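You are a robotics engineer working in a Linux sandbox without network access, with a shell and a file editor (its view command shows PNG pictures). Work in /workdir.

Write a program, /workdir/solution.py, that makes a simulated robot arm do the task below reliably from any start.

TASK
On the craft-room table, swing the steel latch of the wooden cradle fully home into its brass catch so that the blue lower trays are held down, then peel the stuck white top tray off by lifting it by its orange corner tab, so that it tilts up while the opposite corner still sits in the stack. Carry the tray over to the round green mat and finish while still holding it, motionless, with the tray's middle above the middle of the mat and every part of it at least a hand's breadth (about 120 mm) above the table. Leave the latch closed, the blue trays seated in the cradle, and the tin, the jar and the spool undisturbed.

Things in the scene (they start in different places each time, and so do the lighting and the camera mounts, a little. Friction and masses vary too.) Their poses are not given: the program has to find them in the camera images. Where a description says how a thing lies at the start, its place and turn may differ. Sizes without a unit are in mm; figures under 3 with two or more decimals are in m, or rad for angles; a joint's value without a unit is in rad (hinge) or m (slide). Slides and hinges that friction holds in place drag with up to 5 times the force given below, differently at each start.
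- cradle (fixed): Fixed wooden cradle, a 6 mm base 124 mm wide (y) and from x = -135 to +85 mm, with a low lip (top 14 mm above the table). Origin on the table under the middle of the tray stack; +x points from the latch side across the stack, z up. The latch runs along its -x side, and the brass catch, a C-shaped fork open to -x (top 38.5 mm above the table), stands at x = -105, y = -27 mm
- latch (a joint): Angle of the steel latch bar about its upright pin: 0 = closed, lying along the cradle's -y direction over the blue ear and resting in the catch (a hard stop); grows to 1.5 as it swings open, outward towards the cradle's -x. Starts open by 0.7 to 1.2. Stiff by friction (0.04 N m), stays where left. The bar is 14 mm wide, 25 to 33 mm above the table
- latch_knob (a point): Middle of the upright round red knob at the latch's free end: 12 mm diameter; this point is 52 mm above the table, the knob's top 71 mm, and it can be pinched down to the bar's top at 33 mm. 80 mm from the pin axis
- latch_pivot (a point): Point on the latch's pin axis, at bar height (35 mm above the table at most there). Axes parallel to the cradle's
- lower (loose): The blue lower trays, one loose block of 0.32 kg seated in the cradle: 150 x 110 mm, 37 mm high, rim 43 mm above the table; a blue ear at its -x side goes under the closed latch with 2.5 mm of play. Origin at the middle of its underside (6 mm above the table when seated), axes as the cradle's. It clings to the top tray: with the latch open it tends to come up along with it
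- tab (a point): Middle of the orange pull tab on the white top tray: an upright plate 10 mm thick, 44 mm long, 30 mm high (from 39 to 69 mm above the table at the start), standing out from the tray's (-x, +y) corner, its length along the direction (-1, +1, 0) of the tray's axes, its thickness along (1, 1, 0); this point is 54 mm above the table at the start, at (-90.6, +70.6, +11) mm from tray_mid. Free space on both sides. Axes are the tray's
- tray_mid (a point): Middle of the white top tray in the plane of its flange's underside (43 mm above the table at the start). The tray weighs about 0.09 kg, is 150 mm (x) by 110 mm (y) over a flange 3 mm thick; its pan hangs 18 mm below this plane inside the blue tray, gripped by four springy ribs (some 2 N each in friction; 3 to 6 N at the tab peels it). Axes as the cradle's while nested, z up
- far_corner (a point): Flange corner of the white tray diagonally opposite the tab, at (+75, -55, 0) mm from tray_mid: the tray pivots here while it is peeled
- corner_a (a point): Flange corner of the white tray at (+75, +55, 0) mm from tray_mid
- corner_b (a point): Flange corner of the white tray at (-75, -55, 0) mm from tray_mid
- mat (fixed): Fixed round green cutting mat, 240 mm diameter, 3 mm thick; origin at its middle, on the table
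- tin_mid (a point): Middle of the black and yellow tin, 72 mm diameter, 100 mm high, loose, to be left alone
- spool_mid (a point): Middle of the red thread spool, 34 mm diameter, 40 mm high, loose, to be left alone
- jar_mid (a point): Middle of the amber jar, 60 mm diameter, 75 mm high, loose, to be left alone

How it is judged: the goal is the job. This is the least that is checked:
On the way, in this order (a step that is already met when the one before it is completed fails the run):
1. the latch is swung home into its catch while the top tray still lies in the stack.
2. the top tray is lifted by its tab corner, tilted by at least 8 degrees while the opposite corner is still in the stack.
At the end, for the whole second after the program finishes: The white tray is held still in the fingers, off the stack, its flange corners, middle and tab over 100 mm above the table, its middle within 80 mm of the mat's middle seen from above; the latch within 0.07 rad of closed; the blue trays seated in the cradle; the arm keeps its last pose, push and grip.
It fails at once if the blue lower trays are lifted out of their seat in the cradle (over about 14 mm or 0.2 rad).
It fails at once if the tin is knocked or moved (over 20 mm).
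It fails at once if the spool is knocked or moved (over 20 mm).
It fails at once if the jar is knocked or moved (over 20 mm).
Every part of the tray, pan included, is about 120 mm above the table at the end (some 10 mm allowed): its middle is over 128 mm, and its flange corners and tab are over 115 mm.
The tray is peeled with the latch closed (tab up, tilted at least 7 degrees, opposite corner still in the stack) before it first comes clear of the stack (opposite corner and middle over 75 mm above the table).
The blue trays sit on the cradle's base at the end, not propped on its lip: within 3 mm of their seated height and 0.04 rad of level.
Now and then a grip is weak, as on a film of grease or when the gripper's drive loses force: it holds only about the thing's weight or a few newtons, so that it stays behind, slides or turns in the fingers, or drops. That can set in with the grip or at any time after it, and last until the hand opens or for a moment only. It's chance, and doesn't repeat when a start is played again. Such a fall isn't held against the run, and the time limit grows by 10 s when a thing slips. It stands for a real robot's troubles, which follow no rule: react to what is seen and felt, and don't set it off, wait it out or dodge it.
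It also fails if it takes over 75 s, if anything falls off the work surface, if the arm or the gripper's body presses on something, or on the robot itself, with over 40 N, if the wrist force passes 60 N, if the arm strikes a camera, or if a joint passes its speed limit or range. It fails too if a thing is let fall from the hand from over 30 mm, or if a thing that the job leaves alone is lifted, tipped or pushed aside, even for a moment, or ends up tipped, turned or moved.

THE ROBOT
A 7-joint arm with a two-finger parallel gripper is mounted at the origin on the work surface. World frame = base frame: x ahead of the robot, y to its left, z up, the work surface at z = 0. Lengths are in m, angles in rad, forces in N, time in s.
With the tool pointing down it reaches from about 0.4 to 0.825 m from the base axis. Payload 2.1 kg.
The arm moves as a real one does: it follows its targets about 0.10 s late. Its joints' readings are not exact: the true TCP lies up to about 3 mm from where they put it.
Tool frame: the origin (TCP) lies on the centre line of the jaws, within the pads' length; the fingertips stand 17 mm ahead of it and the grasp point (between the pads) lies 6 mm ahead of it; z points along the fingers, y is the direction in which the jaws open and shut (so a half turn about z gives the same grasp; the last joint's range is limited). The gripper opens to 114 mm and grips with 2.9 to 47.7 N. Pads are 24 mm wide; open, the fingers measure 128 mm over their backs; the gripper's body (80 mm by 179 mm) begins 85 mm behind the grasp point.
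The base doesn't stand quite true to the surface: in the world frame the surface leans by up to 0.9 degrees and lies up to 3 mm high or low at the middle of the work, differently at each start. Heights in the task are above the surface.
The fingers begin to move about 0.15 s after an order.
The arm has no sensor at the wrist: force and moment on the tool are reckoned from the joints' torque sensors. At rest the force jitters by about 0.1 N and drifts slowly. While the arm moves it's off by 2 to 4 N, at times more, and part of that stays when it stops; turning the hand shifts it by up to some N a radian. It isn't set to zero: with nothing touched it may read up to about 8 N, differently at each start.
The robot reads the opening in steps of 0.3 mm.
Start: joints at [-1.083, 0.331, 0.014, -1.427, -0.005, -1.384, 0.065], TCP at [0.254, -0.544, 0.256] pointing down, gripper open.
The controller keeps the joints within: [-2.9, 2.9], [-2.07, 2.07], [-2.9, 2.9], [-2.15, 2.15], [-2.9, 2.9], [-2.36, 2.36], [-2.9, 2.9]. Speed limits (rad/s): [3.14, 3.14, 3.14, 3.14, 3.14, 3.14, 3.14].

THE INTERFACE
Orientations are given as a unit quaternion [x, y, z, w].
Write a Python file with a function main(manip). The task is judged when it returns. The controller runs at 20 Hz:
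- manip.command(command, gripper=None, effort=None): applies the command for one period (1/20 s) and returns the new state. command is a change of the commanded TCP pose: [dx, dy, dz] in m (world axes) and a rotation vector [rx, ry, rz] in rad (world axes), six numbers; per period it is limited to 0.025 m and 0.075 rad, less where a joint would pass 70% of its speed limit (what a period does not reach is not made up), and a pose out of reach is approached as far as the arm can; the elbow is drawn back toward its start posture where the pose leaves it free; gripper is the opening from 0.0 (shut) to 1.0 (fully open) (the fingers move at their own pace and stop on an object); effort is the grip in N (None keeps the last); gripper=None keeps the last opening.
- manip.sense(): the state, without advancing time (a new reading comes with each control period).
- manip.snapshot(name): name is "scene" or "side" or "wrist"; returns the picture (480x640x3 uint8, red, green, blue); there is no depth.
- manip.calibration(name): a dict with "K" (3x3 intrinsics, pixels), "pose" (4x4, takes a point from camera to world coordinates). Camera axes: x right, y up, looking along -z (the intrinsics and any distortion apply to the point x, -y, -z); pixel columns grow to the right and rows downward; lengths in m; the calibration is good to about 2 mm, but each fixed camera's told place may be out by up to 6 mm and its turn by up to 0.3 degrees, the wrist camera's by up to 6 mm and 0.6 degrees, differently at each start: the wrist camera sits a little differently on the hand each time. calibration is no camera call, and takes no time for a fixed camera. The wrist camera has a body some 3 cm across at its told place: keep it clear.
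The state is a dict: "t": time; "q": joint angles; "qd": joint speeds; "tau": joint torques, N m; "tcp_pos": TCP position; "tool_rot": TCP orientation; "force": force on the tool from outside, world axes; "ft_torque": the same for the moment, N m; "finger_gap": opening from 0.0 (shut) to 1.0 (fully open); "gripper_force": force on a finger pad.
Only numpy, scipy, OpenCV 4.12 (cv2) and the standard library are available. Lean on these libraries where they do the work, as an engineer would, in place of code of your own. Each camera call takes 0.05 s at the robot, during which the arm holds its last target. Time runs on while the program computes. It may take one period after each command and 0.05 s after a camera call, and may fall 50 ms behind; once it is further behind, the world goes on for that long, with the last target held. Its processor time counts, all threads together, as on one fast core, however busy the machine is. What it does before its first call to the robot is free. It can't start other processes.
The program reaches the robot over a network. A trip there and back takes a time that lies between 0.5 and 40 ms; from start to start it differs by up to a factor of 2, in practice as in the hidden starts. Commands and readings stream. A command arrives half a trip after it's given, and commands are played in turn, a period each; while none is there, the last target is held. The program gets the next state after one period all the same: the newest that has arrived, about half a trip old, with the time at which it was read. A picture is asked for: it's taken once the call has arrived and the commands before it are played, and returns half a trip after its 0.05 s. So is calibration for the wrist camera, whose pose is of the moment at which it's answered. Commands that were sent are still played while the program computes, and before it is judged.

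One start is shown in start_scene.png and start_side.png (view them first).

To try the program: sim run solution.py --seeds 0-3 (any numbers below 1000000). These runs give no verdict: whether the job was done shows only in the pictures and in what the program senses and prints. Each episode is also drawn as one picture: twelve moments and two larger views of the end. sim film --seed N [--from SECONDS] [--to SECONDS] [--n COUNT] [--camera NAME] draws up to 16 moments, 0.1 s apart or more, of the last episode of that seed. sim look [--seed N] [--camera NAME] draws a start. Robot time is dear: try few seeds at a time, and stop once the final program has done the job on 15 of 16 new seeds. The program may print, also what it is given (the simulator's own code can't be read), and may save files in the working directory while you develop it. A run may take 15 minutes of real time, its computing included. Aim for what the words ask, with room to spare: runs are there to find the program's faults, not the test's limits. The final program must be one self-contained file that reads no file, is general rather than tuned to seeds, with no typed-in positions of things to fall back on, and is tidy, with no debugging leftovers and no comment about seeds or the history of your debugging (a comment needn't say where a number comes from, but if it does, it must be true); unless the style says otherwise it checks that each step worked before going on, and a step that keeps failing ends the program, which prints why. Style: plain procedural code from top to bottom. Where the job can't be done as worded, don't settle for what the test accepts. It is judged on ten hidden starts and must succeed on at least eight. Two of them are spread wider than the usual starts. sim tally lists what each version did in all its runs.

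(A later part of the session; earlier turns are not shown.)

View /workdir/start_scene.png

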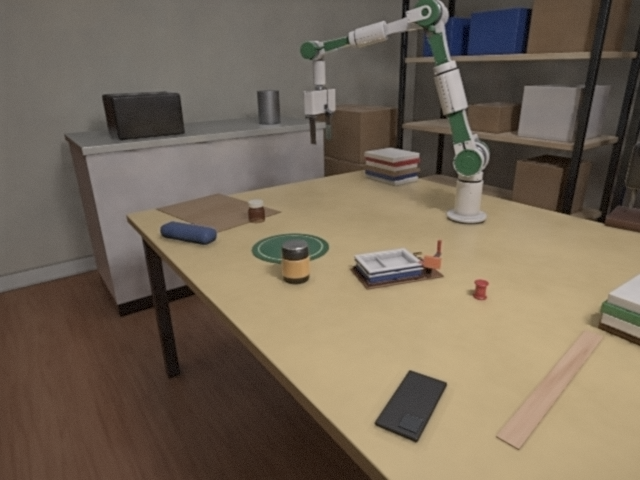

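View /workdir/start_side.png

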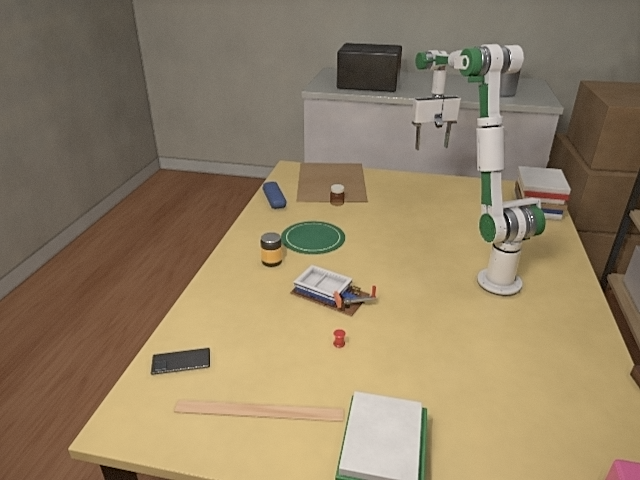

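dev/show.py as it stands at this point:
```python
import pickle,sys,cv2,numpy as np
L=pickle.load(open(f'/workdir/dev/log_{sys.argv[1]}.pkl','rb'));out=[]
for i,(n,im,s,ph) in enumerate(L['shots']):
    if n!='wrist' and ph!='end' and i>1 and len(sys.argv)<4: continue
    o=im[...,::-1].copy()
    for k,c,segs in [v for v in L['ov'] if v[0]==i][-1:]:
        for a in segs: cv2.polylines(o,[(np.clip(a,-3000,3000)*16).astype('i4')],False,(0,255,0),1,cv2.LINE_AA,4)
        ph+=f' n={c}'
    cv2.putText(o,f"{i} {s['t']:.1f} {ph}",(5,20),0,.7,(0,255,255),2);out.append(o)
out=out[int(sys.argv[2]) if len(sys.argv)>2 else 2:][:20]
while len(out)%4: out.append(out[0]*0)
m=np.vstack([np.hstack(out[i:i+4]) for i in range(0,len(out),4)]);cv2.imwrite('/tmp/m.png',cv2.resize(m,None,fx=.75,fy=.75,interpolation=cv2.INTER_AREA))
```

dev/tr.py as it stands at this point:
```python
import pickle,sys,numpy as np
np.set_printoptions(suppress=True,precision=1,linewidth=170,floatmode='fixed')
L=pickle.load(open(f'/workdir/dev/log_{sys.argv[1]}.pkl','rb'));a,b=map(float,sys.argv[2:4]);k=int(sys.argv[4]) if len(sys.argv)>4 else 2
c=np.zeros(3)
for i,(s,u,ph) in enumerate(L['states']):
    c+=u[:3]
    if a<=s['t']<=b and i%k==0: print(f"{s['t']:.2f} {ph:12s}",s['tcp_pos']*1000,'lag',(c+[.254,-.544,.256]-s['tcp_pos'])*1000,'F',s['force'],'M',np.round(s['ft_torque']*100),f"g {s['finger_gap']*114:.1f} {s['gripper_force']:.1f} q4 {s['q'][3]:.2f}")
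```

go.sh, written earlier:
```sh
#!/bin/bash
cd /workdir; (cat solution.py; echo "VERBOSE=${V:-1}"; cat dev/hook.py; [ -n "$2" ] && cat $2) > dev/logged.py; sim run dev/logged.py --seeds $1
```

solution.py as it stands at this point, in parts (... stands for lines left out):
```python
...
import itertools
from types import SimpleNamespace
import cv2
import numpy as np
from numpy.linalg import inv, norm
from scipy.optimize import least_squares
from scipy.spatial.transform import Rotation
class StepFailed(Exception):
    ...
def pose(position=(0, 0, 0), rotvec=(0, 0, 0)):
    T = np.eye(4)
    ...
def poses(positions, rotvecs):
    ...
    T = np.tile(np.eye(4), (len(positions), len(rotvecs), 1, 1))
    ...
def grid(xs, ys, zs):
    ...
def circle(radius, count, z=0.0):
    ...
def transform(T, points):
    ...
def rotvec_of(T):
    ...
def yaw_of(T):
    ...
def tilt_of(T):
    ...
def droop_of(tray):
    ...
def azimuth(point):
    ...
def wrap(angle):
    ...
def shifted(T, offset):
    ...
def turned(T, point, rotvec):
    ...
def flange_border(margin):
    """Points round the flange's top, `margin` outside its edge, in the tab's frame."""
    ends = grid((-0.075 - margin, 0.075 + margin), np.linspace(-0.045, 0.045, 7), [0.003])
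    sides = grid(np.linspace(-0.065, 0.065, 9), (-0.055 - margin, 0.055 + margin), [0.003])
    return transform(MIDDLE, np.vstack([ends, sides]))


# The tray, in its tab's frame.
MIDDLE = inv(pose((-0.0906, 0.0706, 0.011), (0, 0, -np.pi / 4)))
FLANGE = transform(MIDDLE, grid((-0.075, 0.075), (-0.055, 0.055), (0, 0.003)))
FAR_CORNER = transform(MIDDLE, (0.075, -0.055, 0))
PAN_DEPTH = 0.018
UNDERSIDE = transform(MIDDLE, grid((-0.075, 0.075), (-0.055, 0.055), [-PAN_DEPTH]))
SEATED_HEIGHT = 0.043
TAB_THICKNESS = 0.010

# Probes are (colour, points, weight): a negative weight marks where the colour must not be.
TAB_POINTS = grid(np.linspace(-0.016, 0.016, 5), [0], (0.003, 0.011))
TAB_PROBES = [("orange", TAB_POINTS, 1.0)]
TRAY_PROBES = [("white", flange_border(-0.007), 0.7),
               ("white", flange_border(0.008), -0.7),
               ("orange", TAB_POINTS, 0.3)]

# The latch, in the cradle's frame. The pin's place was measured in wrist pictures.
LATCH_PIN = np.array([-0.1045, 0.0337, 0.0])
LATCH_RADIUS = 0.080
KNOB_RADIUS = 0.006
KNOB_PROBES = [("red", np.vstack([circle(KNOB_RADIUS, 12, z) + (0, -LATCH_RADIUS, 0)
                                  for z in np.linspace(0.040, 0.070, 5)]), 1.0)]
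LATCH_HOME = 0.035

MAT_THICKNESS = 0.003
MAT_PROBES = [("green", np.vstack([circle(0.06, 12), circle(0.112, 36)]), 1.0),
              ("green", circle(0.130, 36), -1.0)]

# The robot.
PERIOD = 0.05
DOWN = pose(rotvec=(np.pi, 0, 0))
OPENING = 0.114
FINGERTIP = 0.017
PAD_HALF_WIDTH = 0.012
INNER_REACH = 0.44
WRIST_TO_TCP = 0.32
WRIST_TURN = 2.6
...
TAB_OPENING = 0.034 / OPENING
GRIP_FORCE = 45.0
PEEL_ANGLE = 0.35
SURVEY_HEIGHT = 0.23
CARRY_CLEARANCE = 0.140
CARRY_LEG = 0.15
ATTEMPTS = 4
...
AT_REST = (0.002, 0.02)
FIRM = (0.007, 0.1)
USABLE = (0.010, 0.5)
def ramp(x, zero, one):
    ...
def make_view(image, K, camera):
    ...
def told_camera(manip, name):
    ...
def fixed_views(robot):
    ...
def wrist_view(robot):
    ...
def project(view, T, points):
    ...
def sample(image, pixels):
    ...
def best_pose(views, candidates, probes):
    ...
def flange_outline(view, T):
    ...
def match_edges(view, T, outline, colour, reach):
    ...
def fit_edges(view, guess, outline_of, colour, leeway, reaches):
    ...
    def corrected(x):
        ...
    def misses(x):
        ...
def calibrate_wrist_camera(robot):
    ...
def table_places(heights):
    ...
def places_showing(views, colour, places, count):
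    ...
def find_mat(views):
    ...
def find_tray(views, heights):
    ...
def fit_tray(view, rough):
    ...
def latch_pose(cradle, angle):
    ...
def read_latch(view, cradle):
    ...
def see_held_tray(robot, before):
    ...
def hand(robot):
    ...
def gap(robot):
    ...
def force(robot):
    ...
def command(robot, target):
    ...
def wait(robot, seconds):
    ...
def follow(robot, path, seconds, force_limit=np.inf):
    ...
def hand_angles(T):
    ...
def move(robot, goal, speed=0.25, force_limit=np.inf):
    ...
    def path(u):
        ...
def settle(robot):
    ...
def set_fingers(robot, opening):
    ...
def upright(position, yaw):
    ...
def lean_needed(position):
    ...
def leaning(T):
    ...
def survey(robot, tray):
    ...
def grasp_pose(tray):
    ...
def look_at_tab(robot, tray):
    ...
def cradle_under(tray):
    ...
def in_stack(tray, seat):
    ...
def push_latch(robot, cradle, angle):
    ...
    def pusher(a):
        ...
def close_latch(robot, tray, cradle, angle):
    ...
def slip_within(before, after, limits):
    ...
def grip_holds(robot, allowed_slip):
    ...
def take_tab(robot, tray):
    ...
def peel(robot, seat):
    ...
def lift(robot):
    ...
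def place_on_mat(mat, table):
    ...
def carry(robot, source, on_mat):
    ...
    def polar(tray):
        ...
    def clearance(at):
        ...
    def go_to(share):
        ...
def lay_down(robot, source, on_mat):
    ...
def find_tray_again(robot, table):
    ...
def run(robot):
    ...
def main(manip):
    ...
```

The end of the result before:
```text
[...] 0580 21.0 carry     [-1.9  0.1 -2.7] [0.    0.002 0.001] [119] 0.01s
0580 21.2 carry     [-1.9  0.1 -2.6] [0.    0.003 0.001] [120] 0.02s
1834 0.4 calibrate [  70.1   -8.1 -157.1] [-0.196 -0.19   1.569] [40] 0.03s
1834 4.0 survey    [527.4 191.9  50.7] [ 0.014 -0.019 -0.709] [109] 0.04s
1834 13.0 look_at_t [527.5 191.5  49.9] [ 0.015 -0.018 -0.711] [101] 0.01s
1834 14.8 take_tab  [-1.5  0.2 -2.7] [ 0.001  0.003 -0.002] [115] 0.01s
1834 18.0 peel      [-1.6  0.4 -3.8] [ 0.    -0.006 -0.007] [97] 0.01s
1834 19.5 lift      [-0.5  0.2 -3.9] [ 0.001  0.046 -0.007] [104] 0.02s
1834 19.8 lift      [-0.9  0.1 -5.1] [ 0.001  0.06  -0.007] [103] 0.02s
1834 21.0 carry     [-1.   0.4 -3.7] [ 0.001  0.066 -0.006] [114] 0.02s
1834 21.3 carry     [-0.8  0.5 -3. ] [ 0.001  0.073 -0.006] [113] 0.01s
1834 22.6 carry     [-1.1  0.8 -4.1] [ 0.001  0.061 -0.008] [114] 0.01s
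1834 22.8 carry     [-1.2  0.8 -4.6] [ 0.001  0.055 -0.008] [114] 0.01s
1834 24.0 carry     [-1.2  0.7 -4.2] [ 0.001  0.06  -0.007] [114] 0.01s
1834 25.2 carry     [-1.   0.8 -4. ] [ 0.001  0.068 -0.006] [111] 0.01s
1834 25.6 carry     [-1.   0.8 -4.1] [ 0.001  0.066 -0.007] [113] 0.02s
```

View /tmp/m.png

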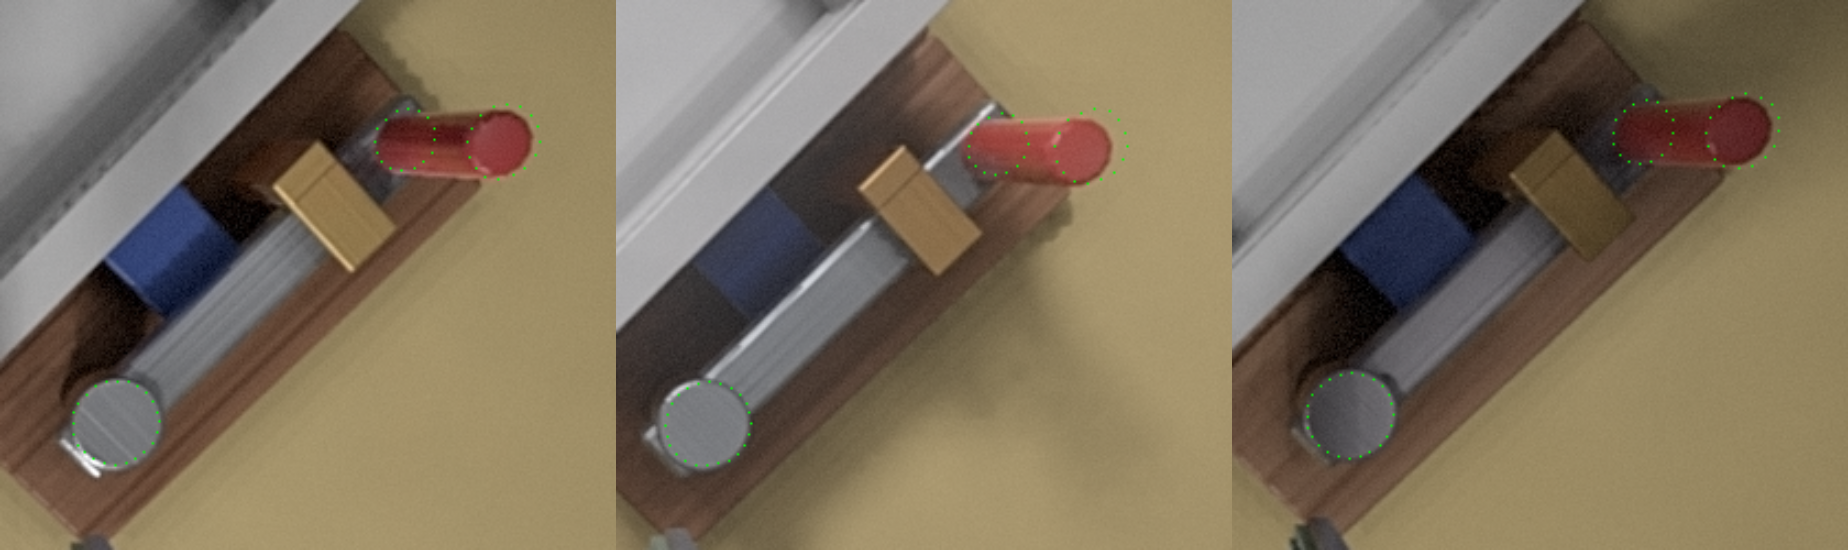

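```bash
cd /workdir; sed -i 's/^LATCH_HOME = 0.035/LATCH_HOME = 0.025/' solution.py
cat > dev/mkfault.sh <<'E'
#!/bin/bash
# phase delay kind duration
cat > /workdir/dev/fault.py <<X
FS=dict(t0=None,done=False)
def FAULT(t,g,e):
    if FS['t0'] is None and PHASE[0]=='$1': FS['t0']=t+$2
    if FS['t0'] is None or FS['done'] or t<FS['t0']: return g,e
    if g>0 or t>FS['t0']+$4: FS['done']=True; return g,e
    return (0.16,e) if '$3'=='drop' else (g,2.9)
X
E
chmod +x dev/mkfault.sh
dev/mkfault.sh carry 1.6 weak 99; dev/go.sh 2 dev/fault.py;  dev/mkfault.sh carry 2.0 drop 0.4; dev/go.sh 4 dev/fault.py
```

```text
seed 2: ran (47.32 s, 0.78 s of it while the program computed)
  peaks (forces smoothed over 0.04 s; joint_speed as a share of its limit): {'wrist_N': 12.53, 'joint_speed': 0.66}
  printed:
    0.10 find_mat [0.62  0.25  0.003]
    0.23 find_tray [559.    7.3  54. ] [ 0.     0.    -1.134]
    0.28 calibrate_wrist_camera None
    3.14 survey [552.1  -8.8  53.7] [ 0.002  0.007 -1.151] | view
    3.19 read_latch 0.710
    10.29 push_latch None
    11.84 look_at_tab [552.3  -7.9  52.4] [ 0.005  0.008 -1.151] | view
    11.84 read_latch -0.005
    13.69 see_held_tray rel [-1.8  0.2 -2.5] [ 0.001 -0.006 -0.005] n=123 grip=4.1 gap=10.1
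    13.69 take_tab True
    16.39 see_held_tray None
    16.39 peel False
    the grip on the tab did not hold
    19.52 find_tray [549.   -2.7  27.9] [ 0.     0.    -1.134]
    20.57 survey [552.4  -8.3  53.1] [-0.006  0.003 -1.162] | view
    20.57 find_tray_again [552.4  -8.3  53.1] [-0.006  0.003 -1.162] | view
    21.72 look_at_tab [552.3  -7.2  51.9] [-0.004  0.004 -1.161] | view
    23.57 see_held_tray rel [-1.   0.5 -2.5] [ 0.002 -0.001 -0.003] n=121 grip=44.9 gap=9.8
    23.57 take_tab True
    26.32 see_held_tray rel [-1.2 -0.1 -5.1] [ 0.003 -0.02  -0.002] n=117 grip=44.9 gap=9.8
    26.57 see_held_tray rel [-1.4 -0.3 -6.2] [ 0.003 -0.028 -0.001] n=117 grip=44.9 gap=9.8
    26.57 peel True
    27.88 see_held_tray rel [-1.2 -0.2 -6.2] [ 0.003 -0.034 -0.001] n=119 grip=44.9 gap=9.8
    27.88 lift True
    29.18 see_held_tray rel [-1.   0.3 -3.4] [ 0.002 -0.011 -0.004] n=120 grip=44.9 gap=9.8
    29.43 see_held_tray rel [-0.8  0.5 -2.6] [ 0.002 -0.004 -0.004] n=119 grip=44.9 gap=9.8
    30.88 see_held_tray rel [ 2.3  0.6 -6.7] [-0.002  0.876 -0.007] n=139 grip=2.9 gap=10.1
    30.88 carry False
    the grip on the tab did not hold
    34.27 lay_down None
    37.11 find_tray [532.7 199.   27.9] [0.    0.    0.436]
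    38.16 survey [522.2 194.9  34. ] [ 0.009 -0.009  0.377] | view
    38.16 find_tray_again [522.2 194.9  34. ] [ 0.009 -0.009  0.377] | view
    39.41 look_at_tab [520.8 195.5  33. ] [ 0.009 -0.007  0.377] | view
    41.26 see_held_tray rel [ 0.4  0.4 -3. ] [-0.001 -0.002 -0.004] n=119 grip=45.0 gap=9.8
    41.26 take_tab True
    42.51 see_held_tray rel [ 0.4  0.5 -3. ] [-0.001 -0.003 -0.005] n=119 grip=45.0 gap=9.8
    42.51 lift True
    43.56 see_held_tray rel [ 0.6  0.6 -2.8] [-0.001  0.003 -0.005] n=116 grip=45.0 gap=9.8
    44.41 see_held_tray rel [ 0.6  0.6 -2.6] [-0.001  0.005 -0.005] n=116 grip=45.0 gap=9.8
    44.86 see_held_tray rel [ 0.6  0.6 -2.6] [-0.001  0.005 -0.005] n=117 grip=45.0 gap=9.8
    44.86 carry True
    done: holding the tray over the mat
    log 9310
seed 2 drawn, picture: /workdir/pics/film_6_2.png
1 run
seed 4: ran (34.95 s, 0.51 s of it while the program computed)
  peaks (forces smoothed over 0.04 s; joint_speed as a share of its limit): {'wrist_N': 11.3, 'joint_speed': 0.48}
  printed:
    0.10 find_mat [0.65  0.16  0.003]
    0.24 find_tray [519.   37.3  54. ] [ 0.     0.    -1.134]
    0.30 calibrate_wrist_camera None
    3.15 survey [523.   27.6  56.4] [-0.017  0.003 -1.154] | view
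    3.20 read_latch 0.780
    10.15 push_latch None
    11.70 look_at_tab [523.5  26.8  55.1] [-0.015  0.004 -1.156] | view
    11.70 read_latch -0.030
    13.56 see_held_tray rel [-2.2  0.4 -2.3] [ 0.001  0.009 -0.001] n=114 grip=45.0 gap=9.8
    13.56 take_tab True
    16.31 see_held_tray rel [-2.   0.2 -3.8] [ 0.001  0.003 -0.003] n=107 grip=45.0 gap=9.8
    16.31 peel True
    17.61 see_held_tray rel [-1.8  0.4 -3.4] [ 0.001 -0.001 -0.003] n=110 grip=45.0 gap=9.8
    17.61 lift True
    18.86 see_held_tray rel [-2.   0.7 -2.2] [ 0.001  0.004 -0.001] n=110 grip=45.0 gap=9.8
    21.06 see_held_tray None
    21.06 carry False
    the grip on the tab did not hold
    23.78 find_tray [530.7  95.4  32. ] [ 0.     0.    -0.436]
    25.23 survey [527.   92.   34.2] [-0.006  0.004 -0.349] | view
    25.23 find_tray_again [527.   92.   34.2] [-0.006  0.004 -0.349] | view
    26.43 look_at_tab [527.4  92.7  33.6] [-0.005  0.004 -0.349] | view
    28.28 see_held_tray rel [-1.8  0.7 -2.8] [-0.    -0.002 -0.001] n=114 grip=26.2 gap=10.1
    28.28 take_tab True
    29.54 see_held_tray rel [-1.3  1.  -3.2] [-0.     0.042 -0.003] n=107 grip=45.0 gap=9.8
    29.79 see_held_tray rel [-1.8  1.  -4.4] [ 0.     0.058 -0.004] n=111 grip=45.0 gap=9.8
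    29.79 lift True
    30.94 see_held_tray rel [-1.8  1.  -4.8] [ 0.     0.059 -0.004] n=112 grip=45.0 gap=9.8
    32.04 see_held_tray rel [-1.6  1.1 -4.7] [ 0.001  0.064 -0.003] n=109 grip=45.0 gap=9.8
    32.50 see_held_tray rel [-1.6  1.1 -4.5] [ 0.     0.066 -0.003] n=109 grip=45.0 gap=9.8
    32.50 carry True
    done: holding the tray over the mat
    log 2297
seed 4 drawn, picture: /workdir/pics/film_7_4.png
1 run
```

```bash
cd /workdir; python3 dev/show.py 9310 5; cat > dev/grip.py <<'E'
import pickle,sys
for tag in sys.argv[1:]:
    L=pickle.load(open(f'/workdir/dev/log_{tag}.pkl','rb'));last=-9;print(tag,end=': ')
    for s,u,ph in L['states']:
        if ph!='push_latch' and abs(s['gripper_force']-last)>1.5: last=s['gripper_force'];print(f"{s['t']:.2f}{ph[:4]}={last:.0f}({s['finger_gap']*114:.1f})",end=' ')
    print()
E
python3 dev/grip.py 1834 9310 2297; python3 dev/tr.py 9310 29.4 35 2
```

View /tmp/m.png

```text
1834: 0.41surv=0(114.0) 14.41take=45(9.8) 16.67peel=41(9.8) 16.72peel=33(9.8) 18.62lift=45(9.8) 
9310: 0.33surv=0(114.0) 13.29take=45(9.8) 13.49take=14(10.1) 13.54take=5(10.1) 14.94peel=0(3.7) 23.17take=45(9.8) 29.52carr=3(10.1) 34.33find=45(9.8) 34.48find=0(12.9) 40.86take=45(9.8) 
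2297: 0.35surv=0(114.0) 13.15take=45(9.8) 19.81carr=0(12.6) 27.88take=45(9.8) 28.08take=32(9.8) 28.13take=27(10.1) 28.88lift=45(9.8) 
29.48 carry        [550.9  -8.2 177.0] lag [ 0.8  0.0 -0.3] F [-0.7 -1.2 -3.3] M [ 19.0 -18.0   9.0] g 9.8 44.9 q4 -1.68
29.57 carry        [551.3  -8.2 177.0] lag [ 0.3  1.7 -0.4] F [-1.0 -1.1 -3.5] M [ 12.0 -23.0   3.0] g 10.1 2.9 q4 -1.68
29.68 carry        [551.5  -6.9 177.0] lag [-0.2  6.0 -0.5] F [-0.9 -1.9 -3.7] M [ 13.0 -23.0   9.0] g 10.1 2.9 q4 -1.68
29.77 carry        [550.9  -4.3 176.7] lag [-0.2 13.3 -0.5] F [-1.4 -3.6 -3.2] M [ -7.0 -15.0   9.0] g 10.3 3.0 q4 -1.68
29.88 carry        [550.1   3.0 175.2] lag [-0.2 19.7  0.7] F [-1.8 -4.1 -3.1] M [ -5.0 -20.0   5.0] g 11.5 3.0 q4 -1.68
29.98 carry        [549.4  17.5 174.1] lag [-0.5 21.3  1.3] F [-1.9 -3.8 -1.6] M [ -6.0 -10.0   5.0] g 12.9 3.0 q4 -1.69
30.07 carry        [548.8  34.6 173.5] lag [-0.8 20.7  1.4] F [ 0.6 -3.0 -5.2] M [ 12.0 -22.0   8.0] g 14.4 3.1 q4 -1.69
30.18 carry        [548.0  52.7 172.8] lag [-0.9 17.7  1.6] F [-1.1  0.3 -4.5] M [  7.0 -21.0 -14.0] g 12.6 2.7 q4 -1.69
30.27 carry        [549.5  73.0 172.2] lag [-3.2  9.4  1.9] F [ 0.8  0.9 -4.6] M [ 53.0 -32.0   7.0] g 11.8 2.7 q4 -1.70
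30.38 carry        [545.9  82.7 172.1] lag [-0.0  7.4  1.8] F [-1.5 -2.4 -3.8] M [19.0  9.0  8.0] g 10.1 3.2 q4 -1.70
30.48 carry        [547.5  90.9 172.1] lag [-1.8  2.7  1.7] F [-0.6 -1.8 -3.1] M [27.0 -8.0  4.0] g 10.1 2.9 q4 -1.70
30.57 carry        [546.5  94.2 172.1] lag [-0.9 -0.0  1.7] F [ 0.6 -1.1 -4.5] M [ 28.0 -13.0   6.0] g 10.1 2.9 q4 -1.70
30.68 carry        [545.8  95.3 172.1] lag [-0.1 -1.1  1.7] F [ 0.6 -0.4 -3.6] M [26.0 -9.0  7.0] g 10.1 2.9 q4 -1.70
30.77 carry        [545.0  94.7 172.1] lag [ 0.6 -0.5  1.7] F [ 1.0  0.4 -3.6] M [ 23.0 -10.0   6.0] g 10.1 2.9 q4 -1.70
30.98 lay_down     [544.8  94.3 172.7] lag [0.1 0.2 0.2] F [ 0.8 -0.3 -4.0] M [27.0 -7.0  7.0] g 10.1 2.9 q4 -1.69
31.07 lay_down     [544.2  94.6 172.6] lag [-3.6  1.5 -4.7] F [ 1.7  0.1 -2.9] M [20.0  0.0 10.0] g 10.1 2.9 q4 -1.69
31.18 lay_down     [542.1  96.4 167.1] lag [-9.9  3.0 -9.1] F [ 0.8  0.0 -1.4] M [ 21.0 -17.0   2.0] g 10.1 2.9 q4 -1.71
31.27 lay_down     [532.6  99.1 156.4] lag [-11.5   4.6 -11.2] F [ 1.6  0.6 -0.9] M [6.0 1.0 8.0] g 10.1 2.9 q4 -1.74
31.38 lay_down     [521.3 104.0 143.5] lag [-11.2   4.1 -11.2] F [ 0.1  0.4 -1.9] M [13.0 -9.0 -0.0] g 10.1 2.9 q4 -1.78
31.48 lay_down     [510.3 109.7 131.1] lag [-8.5  1.6 -8.6] F [ 1.7  1.0 -2.6] M [14.0 -2.0 11.0] g 10.1 2.9 q4 -1.82
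31.57 lay_down     [502.2 112.7 121.8] lag [-4.7  0.3 -4.3] F [-0.0 -0.5 -3.2] M [ 19.0 -16.0   2.0] g 10.1 2.9 q4 -1.85
31.68 lay_down     [498.0 113.9 117.3] lag [-1.3 -0.6 -0.7] F [ 0.2  0.5 -0.5] M [ 1.0 -7.0  1.0] g 10.1 2.9 q4 -1.86
31.77 lay_down     [497.2 113.9 116.4] lag [-0.4 -0.1  0.2] F [ 1.2  1.2 -1.7] M [ 4.0 -9.0  3.0] g 10.1 2.9 q4 -1.86
31.88 lay_down     [496.8 114.1 116.4] lag [1.0 2.8 0.1] F [ 0.3  1.6 -2.2] M [-1.0 -6.0 -6.0] g 10.1 2.9 q4 -1.86
31.98 lay_down     [496.5 115.5 116.4] lag [3.3 8.3 0.2] F [-0.1 -0.3 -3.6] M [ 16.0 -14.0  -4.0] g 10.1 2.9 q4 -1.86
32.08 lay_down     [497.2 119.0 116.6] lag [ 5.7 15.3  0.0] F [-0.1 -1.2 -4.4] M [ 24.0 -16.0  -3.0] g 10.1 2.9 q4 -1.86
32.17 lay_down     [500.6 127.9 116.7] lag [ 6.1 19.4 -0.1] F [-0.9  0.4 -3.1] M [ 12.0 -14.0 -10.0] g 10.1 2.9 q4 -1.85
32.27 lay_down     [505.0 141.7 116.7] lag [ 5.8 19.5 -0.1] F [ 0.2  0.9 -2.2] M [ -9.0  -6.0 -12.0] g 12.1 3.1 q4 -1.83
32.38 lay_down     [508.5 155.6 116.5] lag [ 6.1 18.5  0.1] F [-0.3  0.1 -3.7] M [21.0 -6.0 -5.0] g 11.5 2.7 q4 -1.82
32.48 lay_down     [514.1 172.8 116.5] lag [ 3.7 11.8  0.1] F [-1.1  0.3 -3.3] M [ 19.0 -23.0 -17.0] g 10.1 2.8 q4 -1.80
32.58 lay_down     [516.3 184.1 116.5] lag [3.5 7.4 0.0] F [-1.6  0.7 -2.5] M [ 21.0  -7.0 -13.0] g 10.1 2.9 q4 -1.79
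32.67 lay_down     [518.3 190.2 116.6] lag [2.4 4.4 0.0] F [-0.8  2.6 -2.6] M [13.0 -4.0 -3.0] g 10.1 2.9 q4 -1.78
32.77 lay_down     [519.3 193.7 116.6] lag [ 1.6  1.4 -0.0] F [-1.4  0.3 -2.8] M [ 23.0  -6.0 -12.0] g 10.1 2.9 q4 -1.77
32.88 lay_down     [519.8 195.3 116.6] lag [ 1.1 -0.1 -0.3] F [-1.2  1.3 -2.7] M [15.0 -2.0 -7.0] g 10.1 2.9 q4 -1.77
32.98 lay_down     [519.9 195.2 115.9] lag [ 1.0 -0.1 -1.5] F [-2.0  1.5 -2.1] M [12.0 -2.0 -8.0] g 10.1 2.9 q4 -1.77
33.08 lay_down     [520.0 195.2 113.7] lag [ 0.9 -0.1 -3.6] F [-0.9  1.7 -1.0] M [4.0 0.0 0.0] g 10.1 2.9 q4 -1.77
33.17 lay_down     [520.9 195.5 110.2] lag [-0.0 -0.3 -6.9] F [-3.4  1.5 -2.0] M [ 14.0  -7.0 -19.0] g 10.1 2.9 q4 -1.77
33.27 lay_down     [522.4 196.2 103.2] lag [-1.5 -1.0 -8.8] F [-2.5  1.6 -0.8] M [  2.0  -9.0 -14.0] g 10.1 2.9 q4 -1.77
33.38 lay_down     [522.7 196.5  93.4] lag [-1.8 -1.3 -9.5] F [-2.4  1.7 -3.2] M [ 21.0  -2.0 -13.0] g 10.1 2.9 q4 -1.78
33.48 lay_down     [521.7 196.0  82.4] lag [-0.8 -0.8 -9.4] F [-2.5  1.9 -1.6] M [  9.0  -6.0 -12.0] g 10.1 2.9 q4 -1.79
33.58 lay_down     [521.2 195.8  71.2] lag [-0.3 -0.6 -8.7] F [-1.0  3.0 -1.0] M [-2.0 -1.0  2.0] g 10.1 2.9 q4 -1.80
33.67 lay_down     [521.0 195.7  60.9] lag [-0.1 -0.5 -7.4] F [-0.6  0.0 -2.0] M [16.0  1.0 -1.0] g 10.1 2.9 q4 -1.81
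33.77 lay_down     [520.8 195.6  52.1] lag [ 0.1 -0.4 -5.4] F [-0.0  2.8 -1.2] M [0.0 2.0 9.0] g 10.1 2.9 q4 -1.81
33.88 lay_down     [520.7 195.5  45.7] lag [ 0.2 -0.4 -3.2] F [-1.7  0.8 -2.4] M [17.0 -2.0 -8.0] g 10.1 2.9 q4 -1.82
33.98 lay_down     [520.7 195.5  41.8] lag [ 0.2 -0.3 -1.2] F [-0.3 -0.1 -3.4] M [26.0  5.0 -1.0] g 10.1 2.9 q4 -1.82
34.08 lay_down     [520.7 195.5  40.2] lag [ 0.1 -0.3  0.1] F [ 0.9  1.2 -2.5] M [17.0  8.0 11.0] g 10.1 2.9 q4 -1.82
34.17 lay_down     [520.6 195.5  39.7] lag [ 0.2 -0.3  0.5] F [ 0.7  1.2 -3.3] M [26.0 -0.0  5.0] g 10.1 2.9 q4 -1.82
34.27 lay_down     [520.2 195.3  39.5] lag [ 0.7 -0.1  0.8] F [ 1.0  1.2 -3.2] M [25.0  1.0  8.0] g 10.1 2.9 q4 -1.82
34.38 find_tray_again [519.9 195.2  39.3] lag [1.0 0.0 1.0] F [ 0.8  1.9 -2.4] M [ 27.0 -10.0   8.0] g 9.8 45.0 q4 -1.82
34.48 find_tray_again [519.1 194.8  39.0] lag [1.8 0.4 1.3] F [ 0.8  0.9 -3.8] M [26.0 13.0 10.0] g 12.9 0.0 q4 -1.82
34.58 find_tray_again [519.5 194.9  39.0] lag [1.4 0.3 1.3] F [ 0.1  1.4 -4.4] M [31.0  6.0  3.0] g 24.4 0.0 q4 -1.82
34.67 find_tray_again [520.0 195.1  39.3] lag [0.9 0.0 1.0] F [-1.2  1.8 -4.1] M [26.0  4.0 -4.0] g 32.7 0.0 q4 -1.82
34.77 find_tray_again [520.3 195.3  39.5] lag [ 0.5 -0.1  0.8] F [-1.7  1.3 -4.4] M [ 29.0   2.0 -10.0] g 33.9 0.0 q4 -1.82
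34.88 find_tray_again [520.5 195.4  39.6] lag [ 0.3 -0.2  0.8] F [-1.5  0.8 -4.2] M [ 31.0   2.0 -10.0] g 33.9 0.0 q4 -1.82
34.98 find_tray_again [520.4 195.3  40.1] lag [ 0.5 -0.2  4.3] F [-1.8  1.3 -4.2] M [ 29.0  -0.0 -11.0] g 33.9 0.0 q4 -1.81
```

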